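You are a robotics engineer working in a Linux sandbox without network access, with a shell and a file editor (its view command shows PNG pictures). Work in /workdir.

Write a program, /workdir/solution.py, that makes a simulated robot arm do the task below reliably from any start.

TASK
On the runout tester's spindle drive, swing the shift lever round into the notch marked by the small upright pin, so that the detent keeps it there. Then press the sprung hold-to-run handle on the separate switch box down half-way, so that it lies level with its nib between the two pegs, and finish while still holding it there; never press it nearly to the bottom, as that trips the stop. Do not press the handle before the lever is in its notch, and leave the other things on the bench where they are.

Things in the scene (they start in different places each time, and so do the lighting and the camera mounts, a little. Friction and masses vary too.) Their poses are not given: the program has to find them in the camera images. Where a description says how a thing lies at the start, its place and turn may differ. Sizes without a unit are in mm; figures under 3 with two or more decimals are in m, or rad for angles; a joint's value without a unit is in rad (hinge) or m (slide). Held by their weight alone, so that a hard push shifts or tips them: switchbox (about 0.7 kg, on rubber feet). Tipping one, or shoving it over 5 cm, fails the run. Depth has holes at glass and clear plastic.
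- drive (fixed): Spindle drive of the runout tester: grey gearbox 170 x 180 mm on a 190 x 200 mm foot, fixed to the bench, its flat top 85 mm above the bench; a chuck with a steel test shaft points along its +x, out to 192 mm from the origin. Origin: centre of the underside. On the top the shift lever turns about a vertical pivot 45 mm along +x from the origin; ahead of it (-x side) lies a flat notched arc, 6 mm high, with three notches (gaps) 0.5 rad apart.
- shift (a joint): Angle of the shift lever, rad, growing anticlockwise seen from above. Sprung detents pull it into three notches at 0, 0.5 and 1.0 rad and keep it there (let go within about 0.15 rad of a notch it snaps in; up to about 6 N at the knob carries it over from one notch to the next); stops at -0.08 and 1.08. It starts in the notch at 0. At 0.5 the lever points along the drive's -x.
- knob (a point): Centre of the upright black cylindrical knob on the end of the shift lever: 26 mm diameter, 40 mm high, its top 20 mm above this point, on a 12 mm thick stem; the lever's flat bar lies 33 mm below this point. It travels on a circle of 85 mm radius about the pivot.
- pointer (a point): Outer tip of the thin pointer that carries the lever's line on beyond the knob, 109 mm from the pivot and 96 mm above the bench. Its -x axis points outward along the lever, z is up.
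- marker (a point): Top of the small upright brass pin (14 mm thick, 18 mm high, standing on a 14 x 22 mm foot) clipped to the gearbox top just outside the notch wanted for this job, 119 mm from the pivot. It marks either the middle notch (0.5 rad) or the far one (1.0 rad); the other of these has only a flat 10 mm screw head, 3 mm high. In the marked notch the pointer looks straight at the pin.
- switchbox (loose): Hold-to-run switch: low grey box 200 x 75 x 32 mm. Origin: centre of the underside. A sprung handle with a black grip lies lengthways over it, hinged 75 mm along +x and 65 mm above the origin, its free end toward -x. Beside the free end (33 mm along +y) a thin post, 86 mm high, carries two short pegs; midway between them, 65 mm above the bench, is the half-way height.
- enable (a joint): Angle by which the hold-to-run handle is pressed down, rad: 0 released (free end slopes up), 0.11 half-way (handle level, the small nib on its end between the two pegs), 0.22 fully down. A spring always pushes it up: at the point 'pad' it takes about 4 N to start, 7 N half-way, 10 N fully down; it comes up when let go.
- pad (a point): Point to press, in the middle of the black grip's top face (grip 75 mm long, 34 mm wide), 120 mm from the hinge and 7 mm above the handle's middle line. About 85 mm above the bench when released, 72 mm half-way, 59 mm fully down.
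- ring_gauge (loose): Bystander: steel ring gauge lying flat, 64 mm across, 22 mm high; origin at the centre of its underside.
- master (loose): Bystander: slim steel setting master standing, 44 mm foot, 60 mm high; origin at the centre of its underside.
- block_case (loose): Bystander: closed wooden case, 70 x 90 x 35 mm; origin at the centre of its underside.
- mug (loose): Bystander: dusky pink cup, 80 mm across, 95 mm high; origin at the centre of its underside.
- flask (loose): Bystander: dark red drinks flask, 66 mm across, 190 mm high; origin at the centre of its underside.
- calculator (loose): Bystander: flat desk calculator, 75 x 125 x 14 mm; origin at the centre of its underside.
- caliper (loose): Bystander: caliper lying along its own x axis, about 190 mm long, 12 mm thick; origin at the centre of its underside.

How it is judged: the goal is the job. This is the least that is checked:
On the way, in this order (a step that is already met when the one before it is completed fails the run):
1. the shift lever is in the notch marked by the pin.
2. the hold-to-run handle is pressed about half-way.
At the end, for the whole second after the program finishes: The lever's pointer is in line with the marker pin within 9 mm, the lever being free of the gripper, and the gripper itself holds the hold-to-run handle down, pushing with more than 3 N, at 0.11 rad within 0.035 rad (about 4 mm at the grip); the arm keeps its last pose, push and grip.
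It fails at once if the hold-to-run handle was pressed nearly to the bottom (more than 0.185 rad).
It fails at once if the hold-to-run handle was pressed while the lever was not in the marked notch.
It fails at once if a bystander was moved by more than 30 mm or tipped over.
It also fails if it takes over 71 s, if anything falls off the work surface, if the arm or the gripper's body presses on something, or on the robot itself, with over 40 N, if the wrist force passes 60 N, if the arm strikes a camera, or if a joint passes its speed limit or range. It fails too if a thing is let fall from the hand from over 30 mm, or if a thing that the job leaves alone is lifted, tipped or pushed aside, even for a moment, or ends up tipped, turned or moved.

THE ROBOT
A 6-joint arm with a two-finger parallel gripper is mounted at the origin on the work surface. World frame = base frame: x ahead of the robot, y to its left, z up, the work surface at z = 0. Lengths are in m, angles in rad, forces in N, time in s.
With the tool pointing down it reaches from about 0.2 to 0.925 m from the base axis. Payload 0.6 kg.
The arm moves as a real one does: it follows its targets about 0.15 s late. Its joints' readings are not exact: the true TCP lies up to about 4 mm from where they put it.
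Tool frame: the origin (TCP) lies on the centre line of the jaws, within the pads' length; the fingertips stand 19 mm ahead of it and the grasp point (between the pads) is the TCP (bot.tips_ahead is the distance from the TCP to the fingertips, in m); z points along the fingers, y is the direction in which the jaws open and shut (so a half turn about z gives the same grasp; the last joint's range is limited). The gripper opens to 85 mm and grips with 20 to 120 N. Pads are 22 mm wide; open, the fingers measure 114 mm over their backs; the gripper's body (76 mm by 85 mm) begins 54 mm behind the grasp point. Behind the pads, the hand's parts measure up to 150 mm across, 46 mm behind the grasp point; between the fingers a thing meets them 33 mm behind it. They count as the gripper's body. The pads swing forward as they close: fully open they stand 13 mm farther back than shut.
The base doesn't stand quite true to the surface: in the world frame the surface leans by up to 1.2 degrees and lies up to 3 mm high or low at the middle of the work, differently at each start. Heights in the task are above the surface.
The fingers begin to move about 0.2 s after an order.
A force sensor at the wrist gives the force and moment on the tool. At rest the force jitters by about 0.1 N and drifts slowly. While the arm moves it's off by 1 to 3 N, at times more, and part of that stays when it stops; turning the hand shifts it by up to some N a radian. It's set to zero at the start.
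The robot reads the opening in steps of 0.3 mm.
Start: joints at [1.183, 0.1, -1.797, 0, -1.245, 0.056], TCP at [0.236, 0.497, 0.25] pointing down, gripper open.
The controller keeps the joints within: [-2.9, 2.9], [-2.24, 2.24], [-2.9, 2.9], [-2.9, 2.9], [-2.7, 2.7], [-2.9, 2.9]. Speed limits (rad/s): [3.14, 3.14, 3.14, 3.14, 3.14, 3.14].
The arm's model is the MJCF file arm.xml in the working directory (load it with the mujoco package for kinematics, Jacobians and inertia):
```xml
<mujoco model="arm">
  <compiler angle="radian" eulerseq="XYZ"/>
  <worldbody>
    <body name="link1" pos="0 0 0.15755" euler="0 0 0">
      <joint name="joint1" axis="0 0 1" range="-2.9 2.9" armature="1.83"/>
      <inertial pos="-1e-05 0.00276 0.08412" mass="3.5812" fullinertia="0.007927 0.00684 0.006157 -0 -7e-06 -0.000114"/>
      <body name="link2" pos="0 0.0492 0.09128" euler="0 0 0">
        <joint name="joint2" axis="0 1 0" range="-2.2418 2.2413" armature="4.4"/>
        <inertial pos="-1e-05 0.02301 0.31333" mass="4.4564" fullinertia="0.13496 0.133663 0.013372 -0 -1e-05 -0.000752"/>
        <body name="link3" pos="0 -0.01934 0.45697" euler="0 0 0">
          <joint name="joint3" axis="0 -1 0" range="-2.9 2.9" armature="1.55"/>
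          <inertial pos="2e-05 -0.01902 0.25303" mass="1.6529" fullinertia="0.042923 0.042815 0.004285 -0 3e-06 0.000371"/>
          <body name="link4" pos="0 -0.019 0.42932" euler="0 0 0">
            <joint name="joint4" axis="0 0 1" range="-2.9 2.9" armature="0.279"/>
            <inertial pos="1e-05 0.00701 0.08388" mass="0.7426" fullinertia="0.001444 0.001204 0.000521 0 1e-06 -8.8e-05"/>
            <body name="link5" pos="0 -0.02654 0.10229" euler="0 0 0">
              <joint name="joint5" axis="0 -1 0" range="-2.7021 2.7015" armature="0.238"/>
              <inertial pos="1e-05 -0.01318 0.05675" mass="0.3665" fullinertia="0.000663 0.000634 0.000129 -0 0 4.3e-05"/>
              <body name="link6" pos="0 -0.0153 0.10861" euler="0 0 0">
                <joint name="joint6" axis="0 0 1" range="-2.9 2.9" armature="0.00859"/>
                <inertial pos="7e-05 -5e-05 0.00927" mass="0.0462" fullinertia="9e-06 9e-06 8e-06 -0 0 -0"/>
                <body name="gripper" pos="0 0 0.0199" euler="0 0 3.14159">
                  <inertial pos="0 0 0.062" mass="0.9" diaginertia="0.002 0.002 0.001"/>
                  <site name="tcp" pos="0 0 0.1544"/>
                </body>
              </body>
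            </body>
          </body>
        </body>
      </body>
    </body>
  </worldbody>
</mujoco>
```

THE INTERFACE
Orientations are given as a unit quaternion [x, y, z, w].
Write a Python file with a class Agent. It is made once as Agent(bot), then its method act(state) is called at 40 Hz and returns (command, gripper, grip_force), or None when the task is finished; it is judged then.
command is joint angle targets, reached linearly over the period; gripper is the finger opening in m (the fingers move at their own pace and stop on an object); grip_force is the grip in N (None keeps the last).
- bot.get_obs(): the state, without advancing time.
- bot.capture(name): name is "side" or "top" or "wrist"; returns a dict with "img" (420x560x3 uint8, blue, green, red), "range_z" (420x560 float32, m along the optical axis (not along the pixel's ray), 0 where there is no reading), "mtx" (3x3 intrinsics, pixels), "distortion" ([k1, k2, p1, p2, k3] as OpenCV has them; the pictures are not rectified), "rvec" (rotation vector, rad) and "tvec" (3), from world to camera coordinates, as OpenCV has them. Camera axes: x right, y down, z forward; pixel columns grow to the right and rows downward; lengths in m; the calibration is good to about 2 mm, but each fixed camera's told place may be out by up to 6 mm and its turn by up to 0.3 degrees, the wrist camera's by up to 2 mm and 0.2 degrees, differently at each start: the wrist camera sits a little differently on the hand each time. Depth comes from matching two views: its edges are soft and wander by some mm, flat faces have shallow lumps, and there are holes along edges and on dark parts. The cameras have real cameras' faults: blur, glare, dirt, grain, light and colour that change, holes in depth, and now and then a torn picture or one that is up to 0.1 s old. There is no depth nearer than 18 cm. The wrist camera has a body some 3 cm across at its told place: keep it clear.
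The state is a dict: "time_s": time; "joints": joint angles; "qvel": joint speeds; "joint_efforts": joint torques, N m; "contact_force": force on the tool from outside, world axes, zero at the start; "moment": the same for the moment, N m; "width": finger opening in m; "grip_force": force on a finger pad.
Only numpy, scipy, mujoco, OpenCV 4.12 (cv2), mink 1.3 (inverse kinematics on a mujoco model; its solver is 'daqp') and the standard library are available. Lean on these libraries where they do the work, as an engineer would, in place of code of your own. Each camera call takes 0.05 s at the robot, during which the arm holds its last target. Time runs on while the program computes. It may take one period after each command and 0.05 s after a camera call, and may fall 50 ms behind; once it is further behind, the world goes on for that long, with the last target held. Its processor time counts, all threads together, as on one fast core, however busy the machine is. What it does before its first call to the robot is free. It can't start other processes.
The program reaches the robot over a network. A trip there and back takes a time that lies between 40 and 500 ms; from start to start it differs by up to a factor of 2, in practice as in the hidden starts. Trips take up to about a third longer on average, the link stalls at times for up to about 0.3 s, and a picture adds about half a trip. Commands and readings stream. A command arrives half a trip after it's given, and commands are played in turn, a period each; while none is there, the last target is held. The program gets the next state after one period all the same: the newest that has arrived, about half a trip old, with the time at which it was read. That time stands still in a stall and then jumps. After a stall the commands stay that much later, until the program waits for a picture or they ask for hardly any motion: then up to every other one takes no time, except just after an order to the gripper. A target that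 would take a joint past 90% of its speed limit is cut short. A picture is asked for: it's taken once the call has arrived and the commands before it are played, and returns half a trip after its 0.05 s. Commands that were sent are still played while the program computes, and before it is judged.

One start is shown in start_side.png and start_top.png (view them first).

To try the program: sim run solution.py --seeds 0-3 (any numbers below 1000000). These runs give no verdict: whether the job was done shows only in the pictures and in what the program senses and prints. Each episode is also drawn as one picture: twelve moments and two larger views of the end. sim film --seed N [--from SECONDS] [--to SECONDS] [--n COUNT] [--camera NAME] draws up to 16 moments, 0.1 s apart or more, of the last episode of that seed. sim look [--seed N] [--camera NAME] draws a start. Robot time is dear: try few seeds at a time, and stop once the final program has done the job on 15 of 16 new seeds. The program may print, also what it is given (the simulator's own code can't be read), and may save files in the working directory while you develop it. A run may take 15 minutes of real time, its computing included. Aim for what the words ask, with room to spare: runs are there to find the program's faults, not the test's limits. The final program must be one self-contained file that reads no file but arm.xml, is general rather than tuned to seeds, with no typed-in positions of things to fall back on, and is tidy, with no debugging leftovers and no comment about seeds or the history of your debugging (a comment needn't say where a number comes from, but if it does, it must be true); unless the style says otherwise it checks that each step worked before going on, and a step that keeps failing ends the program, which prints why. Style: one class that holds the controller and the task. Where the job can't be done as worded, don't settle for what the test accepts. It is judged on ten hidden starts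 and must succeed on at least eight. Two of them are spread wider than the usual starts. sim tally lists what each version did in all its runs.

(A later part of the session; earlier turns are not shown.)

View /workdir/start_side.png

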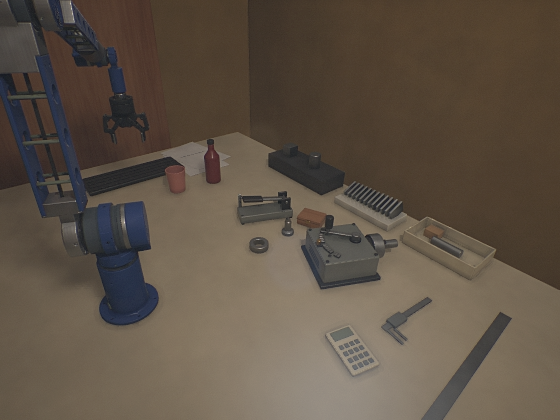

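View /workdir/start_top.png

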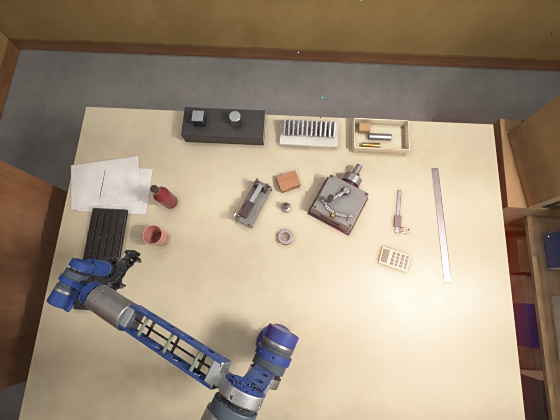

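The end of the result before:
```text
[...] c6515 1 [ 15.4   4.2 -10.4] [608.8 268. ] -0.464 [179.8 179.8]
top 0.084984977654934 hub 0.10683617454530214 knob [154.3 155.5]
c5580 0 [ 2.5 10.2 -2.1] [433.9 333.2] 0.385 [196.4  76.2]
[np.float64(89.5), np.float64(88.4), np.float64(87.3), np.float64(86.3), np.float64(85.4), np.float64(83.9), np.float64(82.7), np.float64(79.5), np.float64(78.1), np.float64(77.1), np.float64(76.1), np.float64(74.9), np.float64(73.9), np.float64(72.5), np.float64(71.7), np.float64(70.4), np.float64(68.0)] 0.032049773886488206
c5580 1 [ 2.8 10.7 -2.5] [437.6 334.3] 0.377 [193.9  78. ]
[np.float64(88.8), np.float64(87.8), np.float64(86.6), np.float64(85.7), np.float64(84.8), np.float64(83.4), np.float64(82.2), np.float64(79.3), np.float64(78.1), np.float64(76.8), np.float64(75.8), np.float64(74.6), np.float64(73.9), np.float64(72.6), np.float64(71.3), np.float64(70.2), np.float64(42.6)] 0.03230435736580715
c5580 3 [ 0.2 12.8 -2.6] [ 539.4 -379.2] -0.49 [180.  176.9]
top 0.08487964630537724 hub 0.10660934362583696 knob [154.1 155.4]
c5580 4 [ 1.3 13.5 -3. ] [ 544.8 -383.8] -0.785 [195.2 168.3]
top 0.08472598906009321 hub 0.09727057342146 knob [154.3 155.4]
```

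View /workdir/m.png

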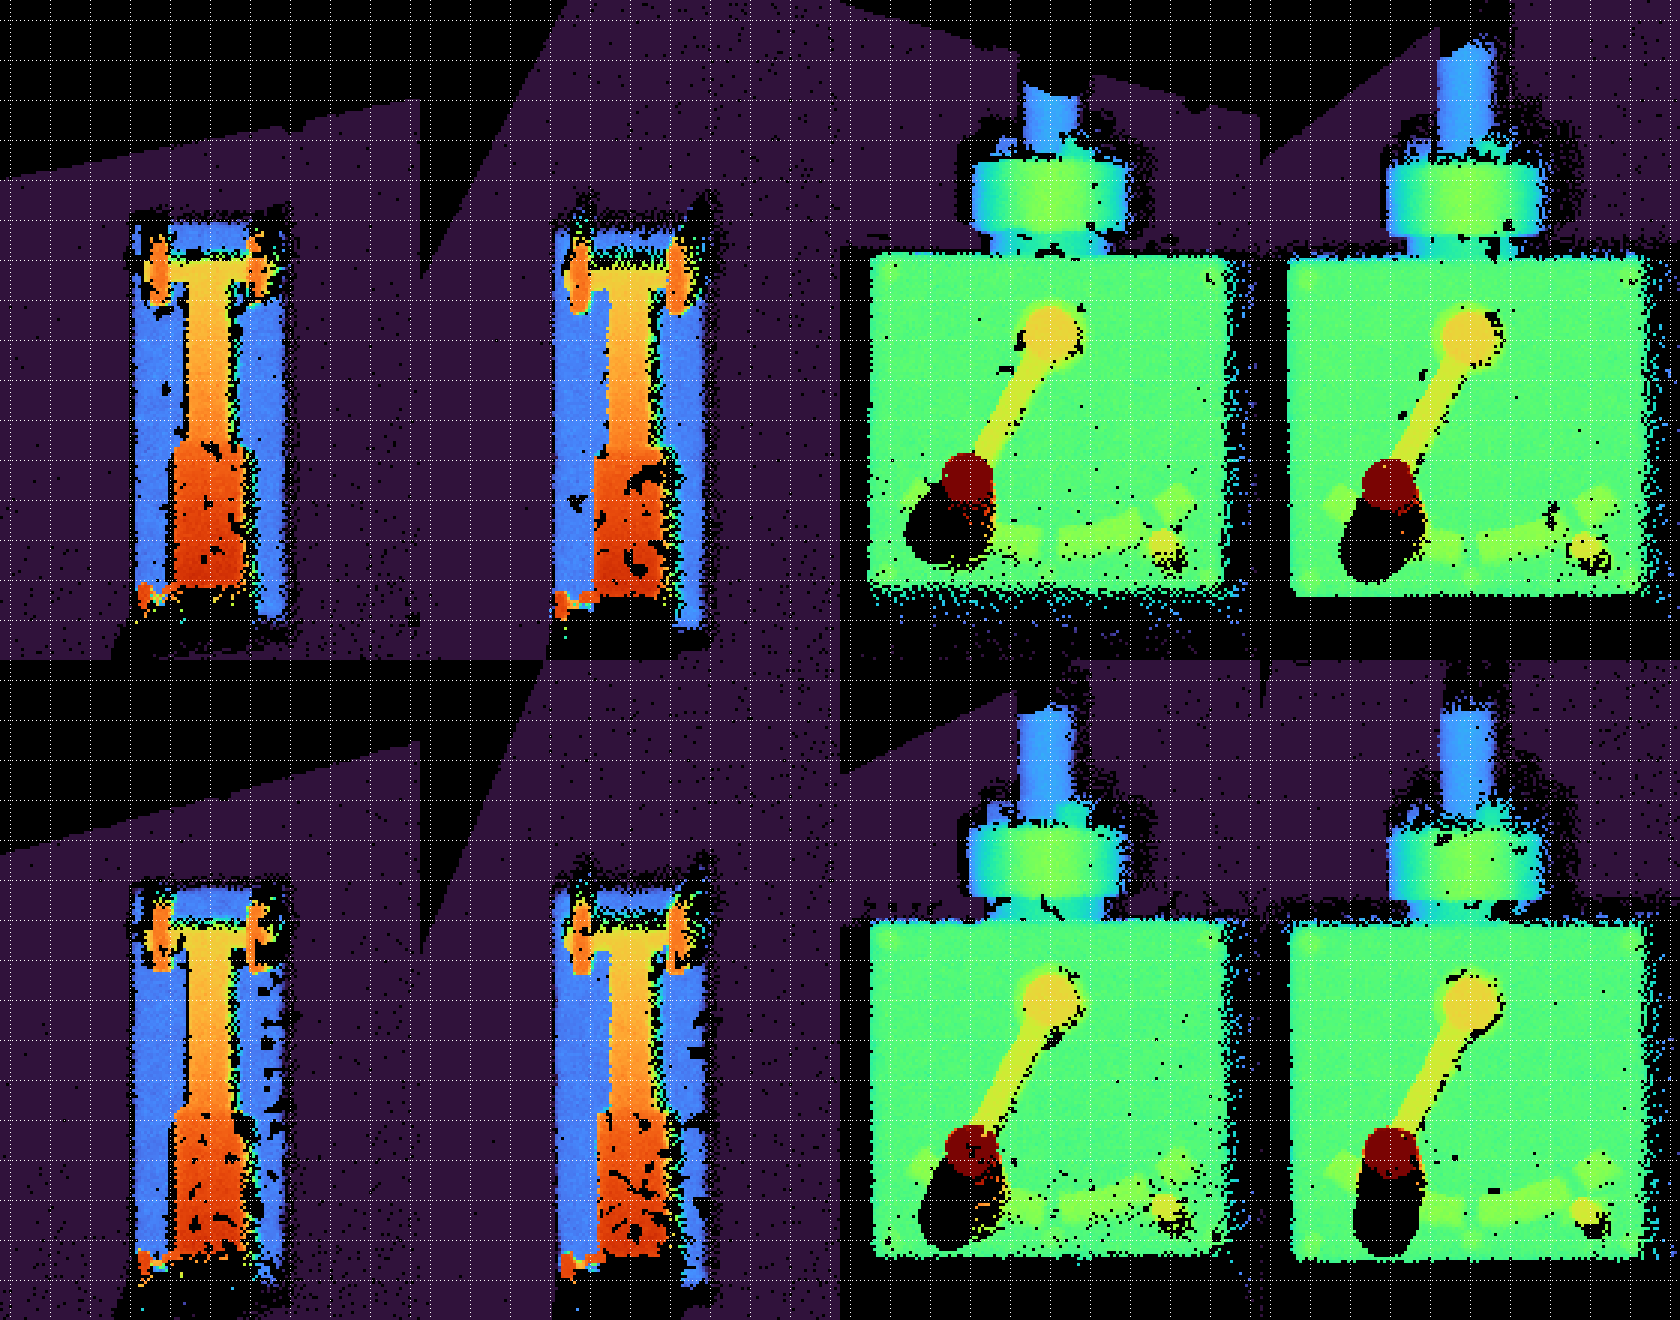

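```bash
cd /workdir; cat > solution.py <<'E'
"""Shift the spindle drive's lever to the marked notch, then hold the hold-to-run handle half-way.

The fixed cameras say roughly where the drive and the switch box stand; the wrist camera fixes
their poses by matching height models to its depth. The knob is carried round loosely between the
jaws, and the handle is found by touch and pressed a measured distance from there.
Lengths are in m, angles in rad. A hand pose is (x, y, z, yaw) of the TCP, fingers pointing down.
"""
import cv2
import mink
import mujoco
import numpy as np
from scipy import ndimage, optimize
from scipy.spatial.transform import Rotation

PERIOD = 0.025
TRIES = 3

# Arm and hand
REACH = (0.2, 0.925)
TRAVEL_Z = 0.28                     # the fingertips clear the tallest bystander
CAMERA_XY = np.array([0.082, -0.022])   # wrist camera from the TCP: x along the yaw, y left of it
HAND_HALF = np.array([0.04, 0.075])     # half sizes of the hand's outline seen from above
TIP_HALF = 0.010                    # half width of the shut fingertips
GRIP_FORCE = 20.0
FORCE_LIMIT = 20.0

# Drive, in its own frame
PIVOT = np.array([0.045, 0.0])
DRIVE_TOP = 0.085
KNOB_CIRCLE = 0.085
KNOB_Z = 0.135
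PIN_CIRCLE = 0.119
PIN_HEIGHT = 0.018
MARKABLE = (0.5, 1.0)
NOTCH_TOLERANCE = 0.06
JAWS_CLEAR = 0.056                  # opening for passing down over the knob
JAWS_CAGE = 0.031                   # opening that guides the knob without clamping it

# Switch box, in its own frame
HINGE_X = 0.075
PAD_ARM = 0.120
PAD_LEVEL_Z = 0.072
HALF_WAY = 0.11
TOUCH_RANGE = 0.009                 # the touch runs this far to either side of the seen height
TOUCH_SPEED = 0.005

# Height maps
MODEL_CELL = 0.001
MODEL_HALF = 0.22
SURVEY_CELL = 0.005
CLOSE_CELL = 0.002
MIN_MATCH = 0.75


class Agent:
    def __init__(self, bot):
        self.bot = bot
        self.arm = mujoco.MjModel.from_xml_path("arm.xml")
        self.config = mink.Configuration(self.arm)
        self.tcp_task = mink.FrameTask("tcp", "site", position_cost=1.0, orientation_cost=1.0)
        self.limits = [mink.ConfigurationLimit(self.arm)]
        axis = np.arange(-MODEL_HALF, MODEL_HALF + MODEL_CELL / 2, MODEL_CELL)
        x, y = np.meshgrid(axis, axis, indexing="ij")
        self.models = {"drive": self.drive_model(x, y), "switch box": self.switch_model(x, y)}
        self.rays = {}
        self.state = self.joints = self.hand = self.scene = None
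        self.opening = JAWS_CLEAR
        self.steps = self.task()

    def act(self, state):
        self.state = state
        try:
            next(self.steps)
        except StopIteration:
            return None
        except RuntimeError as error:
            print(f"Stopped: {error}")
            return None
        return self.joints.copy(), self.opening, GRIP_FORCE

    # ------------------------------------------------------------------ task

    def task(self):
        self.joints = np.array(self.state["joints"], float)
        self.hand = self.hand_at(self.joints)
        guesses = self.survey()
        yield from self.rise()
        yield from self.shift_lever(guesses["drive"])
        yield from self.hold_handle(guesses["switch box"])

    def shift_lever(self, guesses):
        """Bring the lever to the marked notch and see that it stays there with the hand away."""
        drive, (angle, notch) = yield from self.inspect("drive", guesses, self.read_drive)
        print(f"Lever at {angle:.2f} rad, pin at the {notch:.1f} rad notch.")
        for _ in range(TRIES):
            yield from self.swing(drive, angle, notch)
            drive, angle = yield from self.inspect("drive", [self.planar(drive)], self.read_lever)
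            print(f"Lever now at {angle:.2f} rad.")
            if abs(angle - notch) < NOTCH_TOLERANCE:
                return
        raise RuntimeError("the lever does not stay in the marked notch")

    def swing(self, drive, start, end):
        """Straddle the knob, carry it along its circle, let go and rise."""
        yaw = self.planar(drive)[2]
        knob = self.to_world(drive, [*self.on_circle(KNOB_CIRCLE, start), KNOB_Z])
        yaw = self.near_yaw(yaw + (start + end) / 2 - 0.5, knob, np.pi) - (start + end) / 2

        def pose(angle):
            point = [*self.on_circle(KNOB_CIRCLE, angle), KNOB_Z + 0.003]
            return np.r_[self.to_world(drive, point), yaw + angle]

        self.opening = JAWS_CLEAR
        yield from self.move(self.at_height(pose(start), TRAVEL_Z))
        yield from self.move(pose(start) + [0, 0, 0.045, 0])
        yield from self.settle()
        if (yield from self.move(pose(start), speed=0.04, guarded=True)):
            yield from self.settle()
            self.opening = JAWS_CAGE
            yield from self.wait(0.8)
            yield from self.follow(lambda s: pose(start + s * (end - start)),
                                   1.0 + 2.5 * abs(end - start), guarded=True)
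            yield from self.settle()
            self.opening = JAWS_CLEAR
            yield from self.wait(0.8)
        yield from self.rise()

    def hold_handle(self, guesses):
        """Press the handle level with the shut fingertips and stay there."""
        self.opening = JAWS_CLEAR
        for _ in range(TRIES):
            box, _ = yield from self.inspect("switch box", guesses)
            if (yield from self.press(box)):
                return
            yield from self.rise()
            self.opening = JAWS_CLEAR
            guesses = [self.planar(box)]
        raise RuntimeError("the handle could not be held half-way")

    def press(self, box):
        """One try at the handle; true if it is now held half-way."""
        pad = self.to_world(box, [HINGE_X - PAD_ARM, 0, PAD_LEVEL_Z])
        level = np.r_[pad[:2], pad[2] + self.bot.tips_ahead, self.press_yaw(box, pad)]
        # The sloping grip first meets the edge of the fingertips that is farther from the hinge.
        stroke = (PAD_ARM + TIP_HALF) * np.tan(HALF_WAY)
        seen_z = level[2] + stroke

        self.opening = 0.0
        yield from self.move(self.at_height(level, TRAVEL_Z))
        yield from self.move(self.at_height(level, seen_z + TOUCH_RANGE), speed=0.12)
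        yield from self.settle()
        free = yield from self.mean_force()

        log = []
        depths = np.arange(-TOUCH_RANGE, TOUCH_RANGE, TOUCH_SPEED * PERIOD)
        for depth in np.r_[depths, np.full(40, depths[-1])]:
            log.append((self.hand_at(self.state["joints"])[2], self.state["contact_force"][2] - free[2]))
            if log[-1][1] > 9.0:
                print("Met something stiffer than the handle.")
                return False
            self.command(self.at_height(level, seen_z - depth))
            yield
        touch_z = self.find_touch(*np.transpose(log))
        if touch_z is None:
            print("Did not feel the handle.")
            return False

        goal_z = touch_z - stroke
        sag = self.hand_at(self.state["joints"])[2] - self.hand[2]
        yield from self.move(self.at_height(level, goal_z - np.clip(sag, 0, 0.002)), speed=TOUCH_SPEED)
        yield from self.settle()
        push = (yield from self.mean_force())[2] - free[2]
        travel = touch_z - self.hand_at(self.state["joints"])[2]
        print(f"Handle felt {1e3 * (touch_z - seen_z):+.1f} mm from where it was seen, "
              f"pressed {1e3 * travel:.1f} mm with {push:.1f} N.")
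        return 4.0 < push < 10.0 and abs(travel - stroke) < 0.002

    @staticmethod
    def find_touch(z, force):
        """Height at which the spring's preload shows as a step in the force, or None."""
        best_error, best = np.inf, None
        for height in np.arange(z.min() + 0.001, z.max() - 0.001, 0.0001):
            depth = np.maximum(height - z, 0)
            terms = np.c_[np.ones_like(z), np.minimum(depth / 0.0005, 1), depth]
            fit = np.linalg.lstsq(terms, force, rcond=None)[0]
            error = np.sum((terms @ fit - force) ** 2)
            if error < best_error:
                best_error, best = error, height if fit[1] > 2.0 else None
        return best

    def press_yaw(self, box, pad):
        """Hand yaw, square to the handle, that keeps hand and camera clear of tall neighbours."""
        rel = self.scene - pad
        rel = rel[(rel[:, 2] > 0.04) & (rel[:, 2] < 0.15) & (np.hypot(*rel[:, :2].T) < 0.25)]

        def clearance(yaw):
            xy = rel[:, :2] @ self.turn(yaw)
            to_hand = np.linalg.norm(np.maximum(np.abs(xy) - HAND_HALF, 0), axis=1)
            to_camera = np.linalg.norm(xy - CAMERA_XY, axis=1)[rel[:, 2] > 0.1] - 0.025
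            gaps = np.sort(np.r_[to_hand, to_camera, np.full(6, 0.03)])
            return gaps[5]      # a few stray depth points don't count

        along = self.near_yaw(self.planar(box)[2], pad, np.pi)
        yaws = [along, along + np.pi / 2, along - np.pi / 2]
        bearing = np.arctan2(pad[1], pad[0])
        return max((yaw for yaw in yaws if abs(yaw - bearing) < 2.7), key=clearance)

    # ------------------------------------------------------------ perception

    @staticmethod
    def drive_model(x, y):
        """Height of the drive without its lever, and of the bench round it; NaN farther out."""
        z = np.full(x.shape, np.nan)
        z[(abs(x) < 0.115) & (abs(y) < 0.12)] = 0
        z[(x > 0) & (x < 0.2) & (abs(y) < 0.06)] = 0
        for near, far, radius in ((0.085, 0.097, 0.03), (0.097, 0.133, 0.039), (0.133, 0.192, 0.013)):
            part = (x >= near) & (x < far) & (abs(y) < radius)
            z[part] = 0.05 + np.sqrt(radius ** 2 - y[part] ** 2)
        z[(abs(x) < 0.085) & (abs(y) < 0.09)] = DRIVE_TOP
        z[np.hypot(x - PIVOT[0], y - PIVOT[1]) < 0.0145] = 0.107
        return z

    @staticmethod
    def switch_model(x, y):
        """Height of the released switch box, and of the bench round it; NaN farther out."""
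        z = np.full(x.shape, np.nan)
        z[(abs(x) < 0.125) & (abs(y) < 0.0625)] = 0
        z[(abs(x) < 0.1) & (abs(y) < 0.0375)] = 0.032
        grip_top = PAD_LEVEL_Z + (HINGE_X - x) * np.tan(HALF_WAY)
        bar = (abs(x) < 0.08) & (abs(y) < 0.0105)
        grip = (abs(x - HINGE_X + PAD_ARM) < 0.0375) & (abs(y) < 0.017)
        z[bar] = grip_top[bar] - 0.002
        z[grip] = grip_top[grip]
        z[(abs(x - HINGE_X) < 0.007) & (abs(y) < 0.03)] = 0.071
        z[(abs(x - HINGE_X) < 0.017) & (abs(abs(y) - 0.024) < 0.0045)] = 0.08
        return z

    def model_height(self, name, xy):
        index = (xy.reshape(-1, 2).T + MODEL_HALF) / MODEL_CELL
        z = ndimage.map_coordinates(self.models[name], index, order=1, cval=np.nan)
        return z.reshape(xy.shape[:-1])

    def cloud(self, camera):
        """World points from one picture."""
        shot = self.bot.capture(camera)
        depth = shot["range_z"]
        if camera not in self.rays:
            pixels = np.indices(depth.shape, float)[::-1].reshape(2, -1).T.copy()
            flat = cv2.undistortPoints(pixels[:, None], shot["mtx"], np.asarray(shot["distortion"]))
            self.rays[camera] = np.c_[flat[:, 0], np.ones(len(flat))]
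        valid = depth.ravel() > 0
        points = self.rays[camera][valid] * depth.ravel()[valid, None]
        return (points - np.ravel(shot["tvec"])) @ Rotation.from_rotvec(np.ravel(shot["rvec"])).as_matrix()

    @staticmethod
    def bench_frame(points):
        """Frame whose xy plane is the bench as seen in these points, or None if it is not seen."""
        points = points[::7]
        terms = np.c_[points[:, :2], np.ones(len(points))]
        plane = np.zeros(3)
        for band in (0.025, 0.012, 0.006, 0.004, 0.003):
            near = np.abs(points[:, 2] - terms @ plane) < band
            if near.sum() < 200:
                return None
            plane = np.linalg.lstsq(terms[near], points[near, 2], rcond=None)[0]
        frame = np.eye(4)
        frame[:3, :3] = Rotation.from_rotvec([plane[1], -plane[0], 0]).as_matrix()
        frame[2, 3] = plane[2]
        return frame

    @staticmethod
    def height_map(points, corner, size, cell):
        """Highest point in each cell of a square grid; -inf where there is none."""
        count = round(size / cell)
        index = np.floor((points[:, :2] - corner) / cell).astype(int)
        inside = ((index >= 0) & (index < count)).all(axis=1)
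        heights = np.full((count, count), -np.inf)
        np.maximum.at(heights, tuple(index[inside].T), points[inside, 2])
        return heights

    def survey(self):
        """Likely (x, y, yaw) of the drive and of the switch box, best first, from the fixed cameras."""
        for _ in range(TRIES):
            views = []
            for camera in ("top", "side"):
                points = self.cloud(camera)
                points = points[(np.hypot(*points[:, :2].T) < REACH[1] + 0.15) & (points[:, 2] < 0.22)]
                bench = self.bench_frame(points)
                if bench is not None:
                    views.append((points, self.to_local(bench, points)))
            if len(views) == 2:
                break
        else:
            raise RuntimeError("the fixed cameras do not show the bench")
        self.scene = np.vstack([world for world, _ in views])

        half = REACH[1] + MODEL_HALF
        top, side = (self.height_map(local, -half, 2 * half, SURVEY_CELL) for _, local in views)
        heights = np.where(np.isfinite(top), top, side)
        nearest = ndimage.distance_transform_edt(np.isinf(heights), return_distances=False, return_indices=True)
        heights = np.clip(heights[tuple(nearest)], 0, 0.11).astype(np.float32)
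        return {name: self.search(name, heights) for name in self.models}

    def search(self, name, heights):
        """Slide the model over the survey's height map at every yaw and list the best places."""
        axis = np.arange(-MODEL_HALF, MODEL_HALF + SURVEY_CELL / 2, SURVEY_CELL)
        grid = np.stack(np.meshgrid(axis, axis, indexing="ij"), axis=-1)
        yaws = np.linspace(-np.pi, np.pi, 36, endpoint=False)
        errors = []
        for yaw in yaws:
            template = self.model_height(name, grid @ self.turn(yaw)).astype(np.float32)
            known = np.isfinite(template).astype(np.float32)
            errors.append(cv2.matchTemplate(heights, np.nan_to_num(template), cv2.TM_SQDIFF, mask=known)
                          / known.sum())
        error, yaw_index = np.min(errors, axis=0), np.argmin(errors, axis=0)
        x, y = (np.indices(error.shape) + 0.5) * SURVEY_CELL - REACH[1]
        error[(np.hypot(x, y) < REACH[0] + 0.05) | (np.hypot(x, y) > REACH[1] - 0.05)] = np.inf
        guesses = []
        for _ in range(2):
            best = np.unravel_index(np.argmin(error), error.shape)
            guesses.append(np.array([x[best], y[best], yaws[yaw_index[best]]]))
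            error[np.hypot(x - x[best], y - y[best]) < 0.12] = np.inf
        return guesses

    def inspect(self, name, guesses, read=lambda points: True):
        """Look closely at a thing; return its frame and what `read` makes of the points in that frame."""
        for guess in guesses:
            for turn in (0.0, 0.5, -0.5):
                yaw = self.near_yaw(guess[2], guess, np.pi) + turn
                # The camera leans toward the fingers, so it stands a little beyond the thing.
                xy = guess[:2] + self.turn(yaw) @ ([0.05, 0.0] - CAMERA_XY)
                yield from self.move(np.r_[xy, TRAVEL_Z + 0.02, yaw])
                yield from self.settle()
                points = np.vstack([self.cloud("wrist") for _ in range(2)])
                frame = self.locate(name, points, guess)
                reading = None if frame is None else read(self.to_local(frame, points))
                if reading is not None:
                    return frame, reading
                print(f"No clear view of the {name}.")
        raise RuntimeError(f"the {name} could not be made out")

    def locate(self, name, points, guess):
        """Frame of the thing that stands near the guess, or None if its model does not match."""
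        bench = self.bench_frame(points)
        if bench is None:
            return None
        corner = guess[:2] - MODEL_HALF
        heights = self.height_map(self.to_local(bench, points), corner, 2 * MODEL_HALF, CLOSE_CELL)
        seen = np.isfinite(heights)
        xy, z = corner + (np.argwhere(seen) + 0.5) * CLOSE_CELL, heights[seen]

        def misfit(pose, stride=1):
            model = self.model_height(name, (xy[::stride] - pose[:2]) @ self.turn(pose[2]))
            return np.abs(np.nan_to_num(model) - z[::stride]), model

        def refine(pose, stride, step):
            simplex = pose + np.vstack([np.zeros(3), np.diag([step, step, 10 * step])])
            return optimize.minimize(lambda p: np.minimum(misfit(p, stride)[0], 0.02).mean(), pose,
                                     method="Nelder-Mead",
                                     options={"initial_simplex": simplex, "xatol": step / 10, "maxfev": 120})

        # From afar a thing is easily taken for itself turned end for end.
        rough = min((refine(guess + [0, 0, flip], 7, 0.01) for flip in (0, np.pi)), key=lambda fit: fit.fun)
        pose = refine(rough.x, 1, 0.002).x
        error, model = misfit(pose)
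        body = model > 0.02
        coverage = body.sum() * CLOSE_CELL ** 2 / ((self.models[name] > 0.02).sum() * MODEL_CELL ** 2)
        if coverage < 0.5 or np.mean(error[body] < 0.008) < MIN_MATCH:
            return None
        frame = np.eye(4)
        frame[:2, :2], frame[:2, 3] = self.turn(pose[2]), pose[:2]
        return bench @ frame

    @staticmethod
    def read_lever(points):
        """Lever angle from the points on its bar and on top of its knob, or None."""
        out, z = PIVOT - points[:, :2], points[:, 2]
        radius, angle = np.hypot(*out.T), np.arctan2(out[:, 1], out[:, 0]) + 0.5
        bar = (radius > 0.03) & (radius < 0.065) & (abs(z - 0.104) < 0.005)
        knob = (abs(radius - KNOB_CIRCLE) < 0.015) & (abs(z - KNOB_Z - 0.02) < 0.004)
        angles = angle[(bar | knob) & (abs(angle - 0.5) < 0.85)]
        return np.median(angles) if len(angles) > 150 else None

    def read_drive(self, points):
        """Lever angle and the notch marked by the pin, or None if either is in doubt."""
        rises = []
        for notch in MARKABLE:
            near = np.linalg.norm(points[:, :2] - self.on_circle(PIN_CIRCLE, notch), axis=1) < 0.007
            if near.sum() < 15:
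                return None
            rises.append(np.percentile(points[near, 2], 75) - DRIVE_TOP)
        angle = self.read_lever(points)
        if angle is None or not min(rises) < PIN_HEIGHT / 2 < max(rises):
            return None
        return angle, MARKABLE[np.argmax(rises)]

    # ---------------------------------------------------------------- motion

    def hand_at(self, joints):
        self.config.update(np.asarray(joints))
        tcp = self.config.get_transform_frame_to_world("tcp", "site").as_matrix()
        return np.r_[tcp[:3, 3], self.planar(tcp)[2]]

    def command(self, hand):
        """Make this hand pose, which lies near the last one, the joints' target."""
        rotation = mink.SO3.from_rpy_radians(np.pi, 0.0, hand[3])
        self.tcp_task.set_target(mink.SE3.from_rotation_and_translation(rotation, hand[:3]))
        self.config.update(self.joints)
        for _ in range(2):
            step = mink.solve_ik(self.config, [self.tcp_task], 1.0, "daqp", 1e-6, limits=self.limits)
            self.config.integrate_inplace(step, 1.0)
        if np.linalg.norm(self.tcp_task.compute_error(self.config)) > 0.003:
            raise RuntimeError("the hand cannot reach its target")
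        self.joints, self.hand = self.config.q.copy(), hand

    def follow(self, path, duration, guarded=False):
        """Run smoothly along path(0..1); false if a guarded run was stopped by force."""
        free = np.array(self.state["contact_force"])
        for t in np.linspace(0, 1, int(duration / PERIOD) + 1)[1:]:
            if guarded and np.linalg.norm(self.state["contact_force"] - free) > FORCE_LIMIT:
                print("The hand met too much resistance.")
                return False
            self.command(path(t ** 3 * (10 - 15 * t + 6 * t * t)))
            yield
        return True

    def move(self, goal, speed=0.25, guarded=False):
        """Go to a hand pose at a mean speed, keeping round the base rather than cutting across it."""
        start, end = (np.r_[np.hypot(*p[:2]), np.arctan2(p[1], p[0]), p[2:]] for p in (self.hand, goal))
        change = end - start
        length = np.linalg.norm(change[:3] * [1, max(start[0], end[0]), 1])
        turn = max(abs(change[1]), abs(change[3] - change[1]))

        def path(s):
            radius, bearing, z, yaw = start + s * change
            return np.array([radius * np.cos(bearing), radius * np.sin(bearing), z, yaw])

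        return (yield from self.follow(path, max(0.6, length / speed, turn / 0.8), guarded))

    def rise(self):
        yield from self.move(self.at_height(self.hand, TRAVEL_Z), speed=0.15)

    @staticmethod
    def wait(duration):
        for _ in range(round(duration / PERIOD)):
            yield

    def settle(self):
        """Wait until the readings show the arm at rest on its target."""
        calm = 0
        for _ in range(round(3.0 / PERIOD)):
            there = np.abs(self.state["joints"] - self.joints).max() < 0.004
            calm = calm + 1 if there and np.abs(self.state["qvel"]).max() < 0.01 else 0
            if calm >= 8:
                return
            yield
        print("The arm has not come to rest on its target.")

    def mean_force(self):
        samples = []
        for _ in range(12):
            samples.append(self.state["contact_force"])
            yield
        return np.mean(samples, axis=0)

    # -------------------------------------------------------------- geometry

    @staticmethod
    def turn(yaw):
        return np.array([[np.cos(yaw), -np.sin(yaw)], [np.sin(yaw), np.cos(yaw)]])

    @staticmethod
    def planar(frame):
        return np.r_[frame[:2, 3], np.arctan2(frame[1, 0], frame[0, 0])]

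    @staticmethod
    def to_world(frame, point):
        return frame[:3, :3] @ point + frame[:3, 3]

    @staticmethod
    def to_local(frame, points):
        return (points - frame[:3, 3]) @ frame[:3, :3]

    @staticmethod
    def at_height(hand, z):
        return np.r_[hand[:2], z, hand[3]]

    @staticmethod
    def on_circle(radius, angle):
        """Point of the drive's top at this radius from the pivot, on the lever's line at this angle."""
        return PIVOT - radius * np.array([np.cos(angle - 0.5), np.sin(angle - 0.5)])

    @staticmethod
    def near_yaw(yaw, place, period):
        """The yaw, give or take whole periods, that turns the last joint least at this place."""
        bearing = np.arctan2(place[1], place[0])
        return bearing + (yaw - bearing + period / 2) % period - period / 2
E
cat > off.py <<'E'
import pickle,glob,time,numpy as np,solution as S
np.set_printoptions(precision=4,suppress=True,linewidth=200)
class B:
    def capture(s,n):return s.d[n][s.i if n=='wrist' else 0]
for f in sorted(glob.glob('data/c*.pkl')):
    b=B();b.d=pickle.load(open(f,'rb'));a=S.Agent(b);t=time.process_time();g=a.survey();print(f,g,time.process_time()-t)
    for b.i in range(6):
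        P=a.cloud('wrist');c=b.d['st'][b.i];h=a.hand_at(c['joints'])
        n=min(g,key=lambda n:np.linalg.norm(g[n][0][:2]-h[:2]));t=time.process_time();F=a.locate(n,P,g[n][0]);t=time.process_time()-t
        print(n,None if F is None else (a.planar(F),F[2,3],a.read_drive(a.to_local(F,P)) if n=='drive' else a.press_yaw(F,a.to_world(F,[-.045,0,.072]))),round(t,2))
E
python off.py
```

```text
data/c4980.pkl {'drive': [array([ 0.4575, -0.3625,  0.1745]), array([ 0.8675, -0.1125,  1.0472])], 'switch box': [array([ 0.4675,  0.2975, -0.1745]), array([-0.3825,  0.3925, -2.7925])]} 1.120591601
switch box (array([ 0.466 ,  0.2957, -0.1908]), np.float64(-0.003466584152782906), np.float64(-0.19081659437676923)) 0.41
switch box (array([ 0.4662,  0.2966, -0.1883]), np.float64(-0.0034071557803641607), np.float64(-0.18828753457624936)) 0.33
switch box (array([ 0.4655,  0.2951, -0.1908]), np.float64(-0.003305337789010654), np.float64(-0.19079169977763688)) 0.37
drive (array([ 0.4623, -0.3667,  0.2532]), np.float64(-0.0011246685772721976), (np.float64(0.004774419158507931), 1.0)) 0.32
drive (array([ 0.4624, -0.3654,  0.2488]), np.float64(-0.0009511680309108881), (np.float64(0.01108579307339802), 1.0)) 0.37
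drive (array([ 0.4617, -0.3682,  0.2533]), np.float64(-0.000978025424408801), (np.float64(-0.0146648041323868), 1.0)) 0.27
data/c5580.pkl {'drive': [array([ 0.5425, -0.3725, -0.5236]), array([ 0.8725, -0.0625, -1.0472])], 'switch box': [array([0.4375, 0.3375, 0.3491]), array([ 0.1175,  0.8075, -1.3963])]} 1.1798402930000007
switch box (array([0.4328, 0.3329, 0.3917]), np.float64(0.0024008878252367366), np.float64(0.3917271482791509)) 0.33
switch box (array([0.4344, 0.3334, 0.3913]), np.float64(0.002259496507975242), np.float64(0.3912761656743151)) 0.37
switch box (array([0.4322, 0.334 , 0.3826]), np.float64(0.0023259549468879885), np.float64(0.3825951840226316)) 0.4
drive (array([ 0.5361, -0.3754, -0.4995]), np.float64(-0.007229673347845863), (np.float64(0.0042518553454251595), 0.5)) 0.3
drive (array([ 0.5374, -0.3749, -0.4996]), np.float64(-0.007336169271188886), (np.float64(0.009557171407330867), 0.5)) 0.32
drive (array([ 0.5353, -0.3749, -0.4989]), np.float64(-0.007277027463674953), (np.float64(0.002891444617114103), 0.5)) 0.4
data/c6515.pkl {'drive': [array([ 0.6075,  0.2725, -0.5236]), array([-0.3675,  0.2875,  1.9199])], 'switch box': [array([ 0.5325, -0.2525, -0.3491]), array([0.1225, 0.8075, 1.3963])]} 1.2104934849999989
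drive (array([ 0.6053,  0.2707, -0.4587]), np.float64(0.00013492775618331385), (np.float64(0.005123649869403946), 1.0)) 0.3
drive (array([ 0.6049,  0.2719, -0.4642]), np.float64(8.252649720216429e-05), (np.float64(0.010352922965008726), 1.0)) 0.3
drive (array([ 0.6049,  0.2687, -0.4532]), np.float64(2.9177051792034225e-05), (np.float64(0.003518912026799853), 1.0)) 0.34
switch box (array([ 0.5302, -0.253 , -0.2623]), np.float64(-0.004229727493809876), np.float64(-0.26234937610226794)) 0.33
switch box (array([ 0.5301, -0.2523, -0.2583]), np.float64(-0.004288437877507235), np.float64(-0.25833188255553274)) 0.38
switch box (array([ 0.5297, -0.2535, -0.2625]), np.float64(-0.0041637489907910726), np.float64(-0.2625406131398864)) 0.4
```

```bash
cd /workdir; cat > devtail.py <<'E'

import pickle,os,time
_A=Agent
class _B:
    def __init__(s,b):s.b=b;s.tips_ahead=b.tips_ahead;s.shots=[]
    def capture(s,n):
        c=s.b.capture(n);s.shots.append((n,c));return c
class Agent(_A):
    def __init__(s,bot):
        super().__init__(_B(bot));s.log=[];s.touch=None
    def find_touch(s,z,f):
        r=_A.find_touch(z,f);s.touch=(z,f,r,len(s.log));return r
    def act(s,st):
        r=super().act(st)
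        s.log.append(np.r_[st['time_s'],s.hand_at(st['joints']),s.hand,st['contact_force'],st['width'],st['grip_force']])
        if r is None:
            s.bot.capture('wrist');s.bot.capture('side')
            k='%06d'%(abs(s.bot.shots[0][1]['tvec'][0])*1e6%1e6);print('log',k)
            pickle.dump(dict(log=np.array(s.log),touch=s.touch,shots=s.bot.shots),open(f'/workdir/data/r{k}.pkl','wb'))
        return r
E
cat solution.py devtail.py > dev.py; sim run dev.py --seeds 2-3
```

```text
seed 2: ran (32.02 s, 1.08 s of it while the program computed)
  peaks (forces smoothed over 0.04 s; joint_speed as a share of its limit): {'wrist_N': 10.69, 'joint_speed': 0.39}
  printed:
    Lever at -0.00 rad, pin at the 0.5 rad notch.
    Lever now at 0.50 rad.
    Handle felt +0.2 mm from where it was seen, pressed 14.6 mm with 7.1 N.
    log 002514
seed 3: ran (29.83 s, 1.09 s of it while the program computed)
  peaks (forces smoothed over 0.04 s; joint_speed as a share of its limit): {'wrist_N': 9.85, 'joint_speed': 0.4}
  printed:
    Lever at 0.00 rad, pin at the 1.0 rad notch.
    Lever now at 0.99 rad.
    Handle felt -0.6 mm from where it was seen, pressed 14.5 mm with 6.9 N.
    log 053767
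seed 2 drawn, picture: /workdir/pics/film_7_2.png
seed 3 drawn, picture: /workdir/pics/film_7_3.png
2 run
```

```bash
cd /workdir; cat > pl.py <<'E'
import pickle,numpy as np,cv2,sys
def plot(x,ys,xr,yr,gx,gy,w=560,h=420,t=''):
    im=np.full((h,w,3),255,'u1');X=lambda v:((np.asarray(v)-xr[0])/(xr[1]-xr[0])*w).astype(int);Y=lambda v:(h-(np.asarray(v)-yr[0])/(yr[1]-yr[0])*h).astype(int)
    for v in np.arange(np.ceil(xr[0]/gx)*gx,xr[1],gx):cv2.line(im,(int(X(v)),0),(int(X(v)),h),(220,)*3);cv2.putText(im,'%g'%v,(int(X(v)),h-3),0,.35,0)
    for v in np.arange(np.ceil(yr[0]/gy)*gy,yr[1],gy):cv2.line(im,(0,int(Y(v))),(w,int(Y(v))),(220,)*3);cv2.putText(im,'%g'%v,(0,int(Y(v))),0,.35,0)
    for y,c in zip(ys,[(0,0,255),(0,160,0),(255,0,0),(0,0,0)]):cv2.polylines(im,[np.c_[X(x),Y(y)].astype('i4')],0,c)
    cv2.putText(im,t,(40,15),0,.5,0);return im
rows=[]
for k in sys.argv[1:]:
    d=pickle.load(open(f'data/r{k}.pkl','rb'));L=d['log'];z,f,r,n=d['touch'];M=L[n-len(z):]
    rows.append(np.hstack([plot(L[:,0],[L[:,9],L[:,10],L[:,11],L[:,12]*100],(0,L[-1,0]),(-12,12),2,2,t=k),plot((r-M[:,3])*1e3,[M[:,9]-M[0,9],M[:,10]-M[0,10],M[:,11]-M[0,11],(M[:,3]-M[:,7])*1e3],(-10,17),(-3,10),2,1),d['shots'][-2][1]['img']]))
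cv2.imwrite('m.png',np.vstack(rows))
E
python pl.py 002514 053767
```

View /workdir/m.png

View /workdir/pics/film_7_3.png

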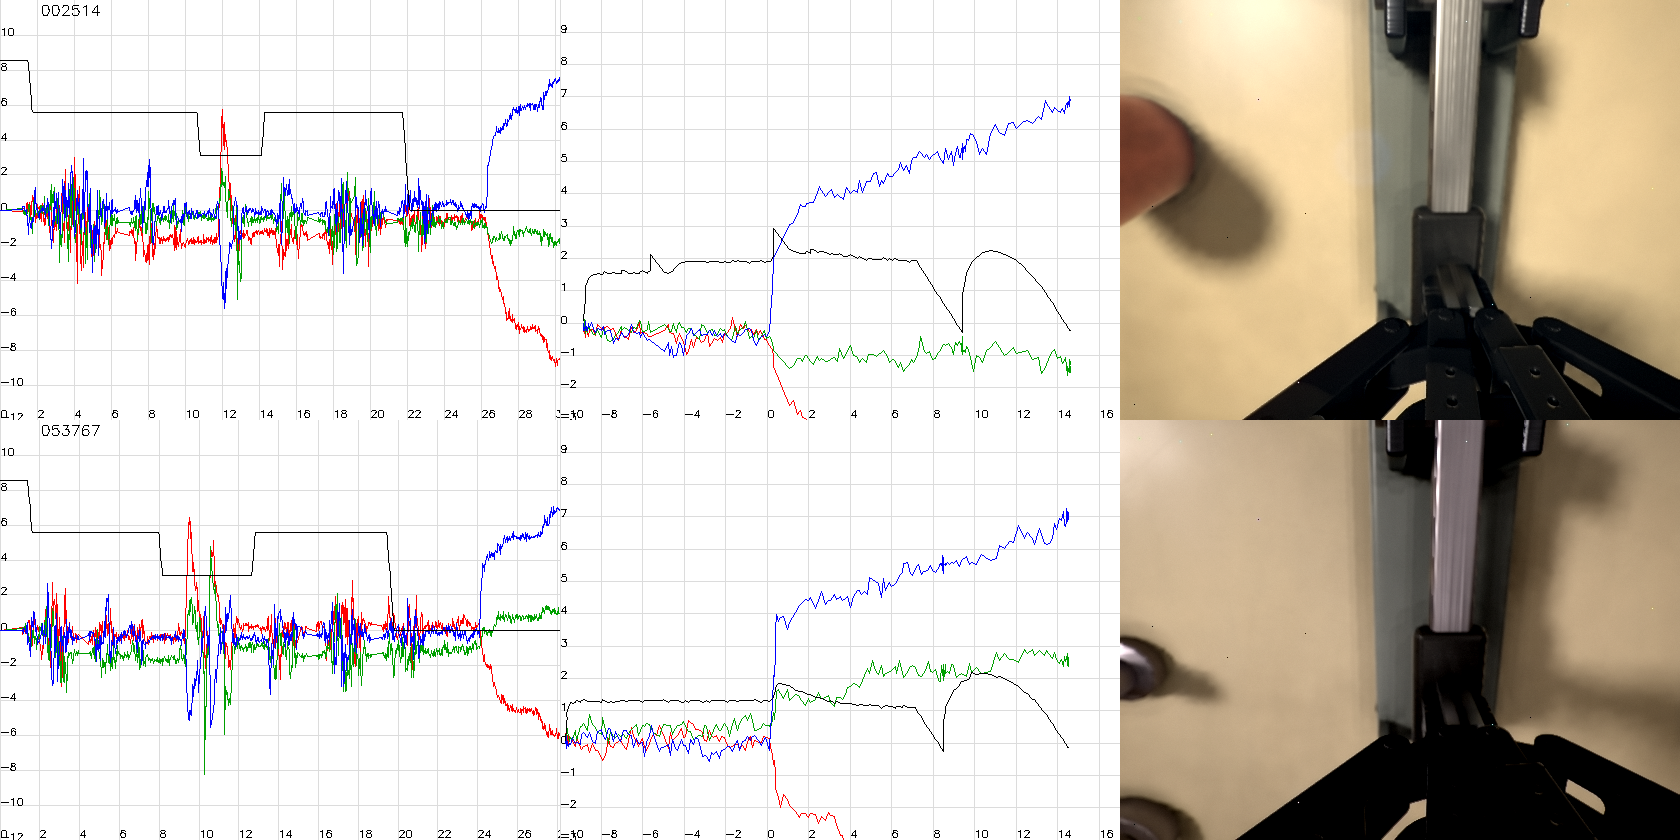

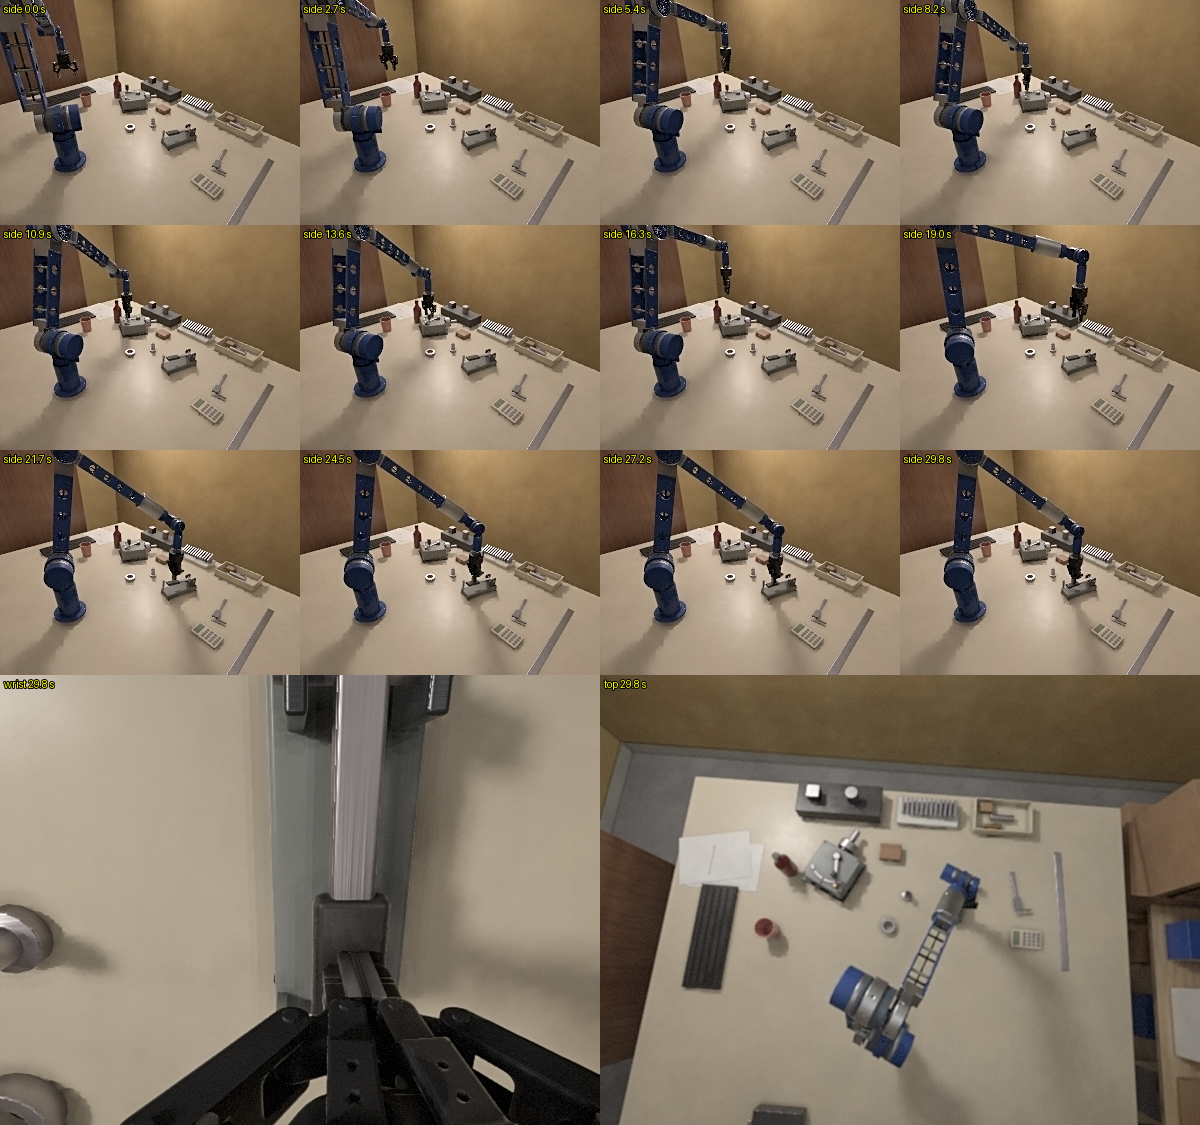

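```bash
cd /workdir; python - <<'E'
s=open('solution.py').read()
a=s.index('    def press(self, box):');b=s.index('    @staticmethod\n    def find_touch')
s=s[:a]+'''    def press(self, box):
        """One try at the handle; true if it is now held half-way."""
        pad = self.to_world(box, [HINGE_X - PAD_ARM, 0, PAD_LEVEL_Z])
        yaw = self.press_yaw(box, pad)
        # The sloping grip first meets the edge of the fingertips that is farther from the hinge.
        arm = PAD_ARM + TIP_HALF
        stroke = arm * np.tan(HALF_WAY)

        def pose(lift):
            """Fingertips this far above the level grip, on the grip's arc so as not to drag the box."""
            inward = lift * (PAD_ABOVE_HINGE + lift / 2) / arm
            tips = self.to_world(box, [HINGE_X - PAD_ARM + inward, 0, PAD_LEVEL_Z + lift])
            return np.r_[tips[:2], tips[2] + self.bot.tips_ahead, yaw]

        def measured_lift():
            return self.hand_at(self.state["joints"])[2] - self.bot.tips_ahead - pad[2]

        lifts = np.arange(stroke + TOUCH_RANGE, stroke - TOUCH_RANGE, -TOUCH_SPEED * PERIOD)
        self.opening = 0.0
        yield from self.move(self.at_height(pose(lifts[0]), TRAVEL_Z))
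        yield from self.move(pose(lifts[0]), speed=0.12)
        yield from self.settle()
        free = yield from self.mean_force()

        log = []
        for lift in np.r_[lifts, np.full(40, lifts[-1])]:   # the tail lets the readings catch up
            push = self.state["contact_force"][2] - free[2]
            if push > HOLD_FORCE[1]:
                print("Met something stiffer than the handle.")
                return False
            log.append((measured_lift(), push))
            self.command(pose(lift))
            yield
        touch = self.find_touch(*np.transpose(log))
        if touch is None:
            print("Did not feel the handle.")
            return False

        yield from self.move(pose(touch - stroke), speed=TOUCH_SPEED)
        yield from self.wait(0.5)
        yield from self.settle()
        push = (yield from self.mean_force())[2] - free[2]
        travel = touch - measured_lift()
        print(f"Handle felt {1e3 * (touch - stroke):+.1f} mm from where it was seen, "
              f"pressed {1e3 * travel:.1f} mm with {push:.1f} N.")
        return HOLD_FORCE[0] < push < HOLD_FORCE[1] and abs(travel - stroke) < 0.002

'''+s[b:]
s=s.replace("HALF_WAY = 0.11\n","PAD_ABOVE_HINGE = 0.007\nHALF_WAY = 0.11\nHOLD_FORCE = (4.5, 9.5)             # plausible push on the level handle, N\n")
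s=s.replace('''        calm = 0
        for _ in range(round(3.0 / PERIOD)):
            there = np.abs(self.state["joints"] - self.joints).max() < 0.004
            calm = calm + 1 if there and np.abs(self.state["qvel"]).max() < 0.01 else 0
            if calm >= 8:
                return
''','''        last_moving = self.state["time_s"]
        for _ in range(round(3.0 / PERIOD)):
            off = np.abs(self.state["joints"] - self.joints).max()
            if off > 0.003 or np.abs(self.state["qvel"]).max() > 0.01:
                last_moving = self.state["time_s"]
            elif self.state["time_s"] - last_moving > 0.2:
                return
''')
s=s.replace('''        error[(np.hypot(x, y) < REACH[0] + 0.05) | (np.hypot(x, y) > REACH[1] - 0.05)] = np.inf
        guesses = []
        for _ in range(2):
            best = np.unravel_index(np.argmin(error), error.shape)
''','''        error[(x < 0) | (np.hypot(x, y) < REACH[0]) | (np.hypot(x, y) > REACH[1])] = np.inf
        guesses, worst = [], 2 * error.min()
        while len(guesses) < TRIES and error.min() <= worst:
            best = np.unravel_index(np.argmin(error), error.shape)
''')
s=s.replace('''        self.opening = JAWS_CLEAR
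        for _ in range(TRIES):
            box''','''        for _ in range(TRIES):
            box''')
open('solution.py','w').write(s)
t=open('pl.py').read().replace("(r-M[:,3])","(r+M[0,3]-z[0]-M[:,3])");open('pl.py','w').write(t)
E
sed 's/^        guesses, worst = .*/&\n        e=error.copy();b=np.unravel_index(np.argmin(e),e.shape);e[np.hypot(x-x[b],y-y[b])<.12]=np.inf;print(name,error.min()*1e6,e.min()*1e6)/' solution.py > soldbg.py
sed 's/solution as S/soldbg as S/' off.py > off2.py; python off2.py | grep -v "(array"
cat solution.py devtail.py > dev.py
(cat dev.py; echo "    def press_yaw(s,box,pad): return s.planar(box)[2]+(np.pi/2 if pad[1]>0 else -np.pi/2)") > dev_side.py
sim run dev_side.py --seeds 4,6; sim run dev.py --seeds 0-1
```

```text
drive 417.67023 1140.5986
switch box 257.1089 668.6344
data/c4980.pkl {'drive': [array([ 0.4575, -0.3625,  0.1745])], 'switch box': [array([ 0.4675,  0.2975, -0.1745])]} 1.2022232920000002
drive 351.8216 1216.3215
switch box 190.74298 646.56885
data/c5580.pkl {'drive': [array([ 0.5425, -0.3725, -0.5236])], 'switch box': [array([0.4375, 0.3375, 0.3491])]} 1.2641492469999998
drive 543.9752 1151.0405
switch box 214.11496 671.41833
data/c6515.pkl {'drive': [array([ 0.6075,  0.2725, -0.5236])], 'switch box': [array([ 0.5325, -0.2525, -0.3491])]} 1.2759049020000006
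seed 4: ran (34.51 s, 1.08 s of it while the program computed)
  peaks (forces smoothed over 0.04 s; joint_speed as a share of its limit): {'wrist_N': 7.51, 'joint_speed': 0.45}
  printed:
    Lever at 0.00 rad, pin at the 1.0 rad notch.
    Lever now at 1.00 rad.
    Handle felt +3.6 mm from where it was seen, pressed 14.0 mm with 6.6 N.
    log 058279
seed 6: ran (31.57 s, 1.12 s of it while the program computed)
  peaks (forces smoothed over 0.04 s; joint_speed as a share of its limit): {'wrist_N': 8.64, 'joint_speed': 0.45}
  printed:
    Lever at 0.01 rad, pin at the 1.0 rad notch.
    Lever now at 0.99 rad.
    Handle felt +0.0 mm from where it was seen, pressed 14.1 mm with 6.5 N.
    log 054254
seed 4 drawn, picture: /workdir/pics/film_9_4.png
seed 6 drawn, picture: /workdir/pics/film_9_6.png
2 run
seed 0: ran (28.62 s, 1.07 s of it while the program computed)
  peaks (forces smoothed over 0.04 s; joint_speed as a share of its limit): {'wrist_N': 8.14, 'joint_speed': 0.39}
  printed:
    Lever at 0.00 rad, pin at the 0.5 rad notch.
    Lever now at 0.49 rad.
    Handle felt -0.1 mm from where it was seen, pressed 14.0 mm with 6.7 N.
    log 028979
seed 1: ran (31.24 s, 1.12 s of it while the program computed)
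  peaks (forces smoothed over 0.04 s; joint_speed as a share of its limit): {'wrist_N': 7.26, 'joint_speed': 0.44}
  printed:
    Lever at -0.00 rad, pin at the 1.0 rad notch.
    Lever now at 1.00 rad.
    Handle felt +0.6 mm from where it was seen, pressed 14.1 mm with 6.0 N.
    log 005092
seed 0 drawn, picture: /workdir/pics/film_11_0.png
seed 1 drawn, picture: /workdir/pics/film_11_1.png
2 run
```

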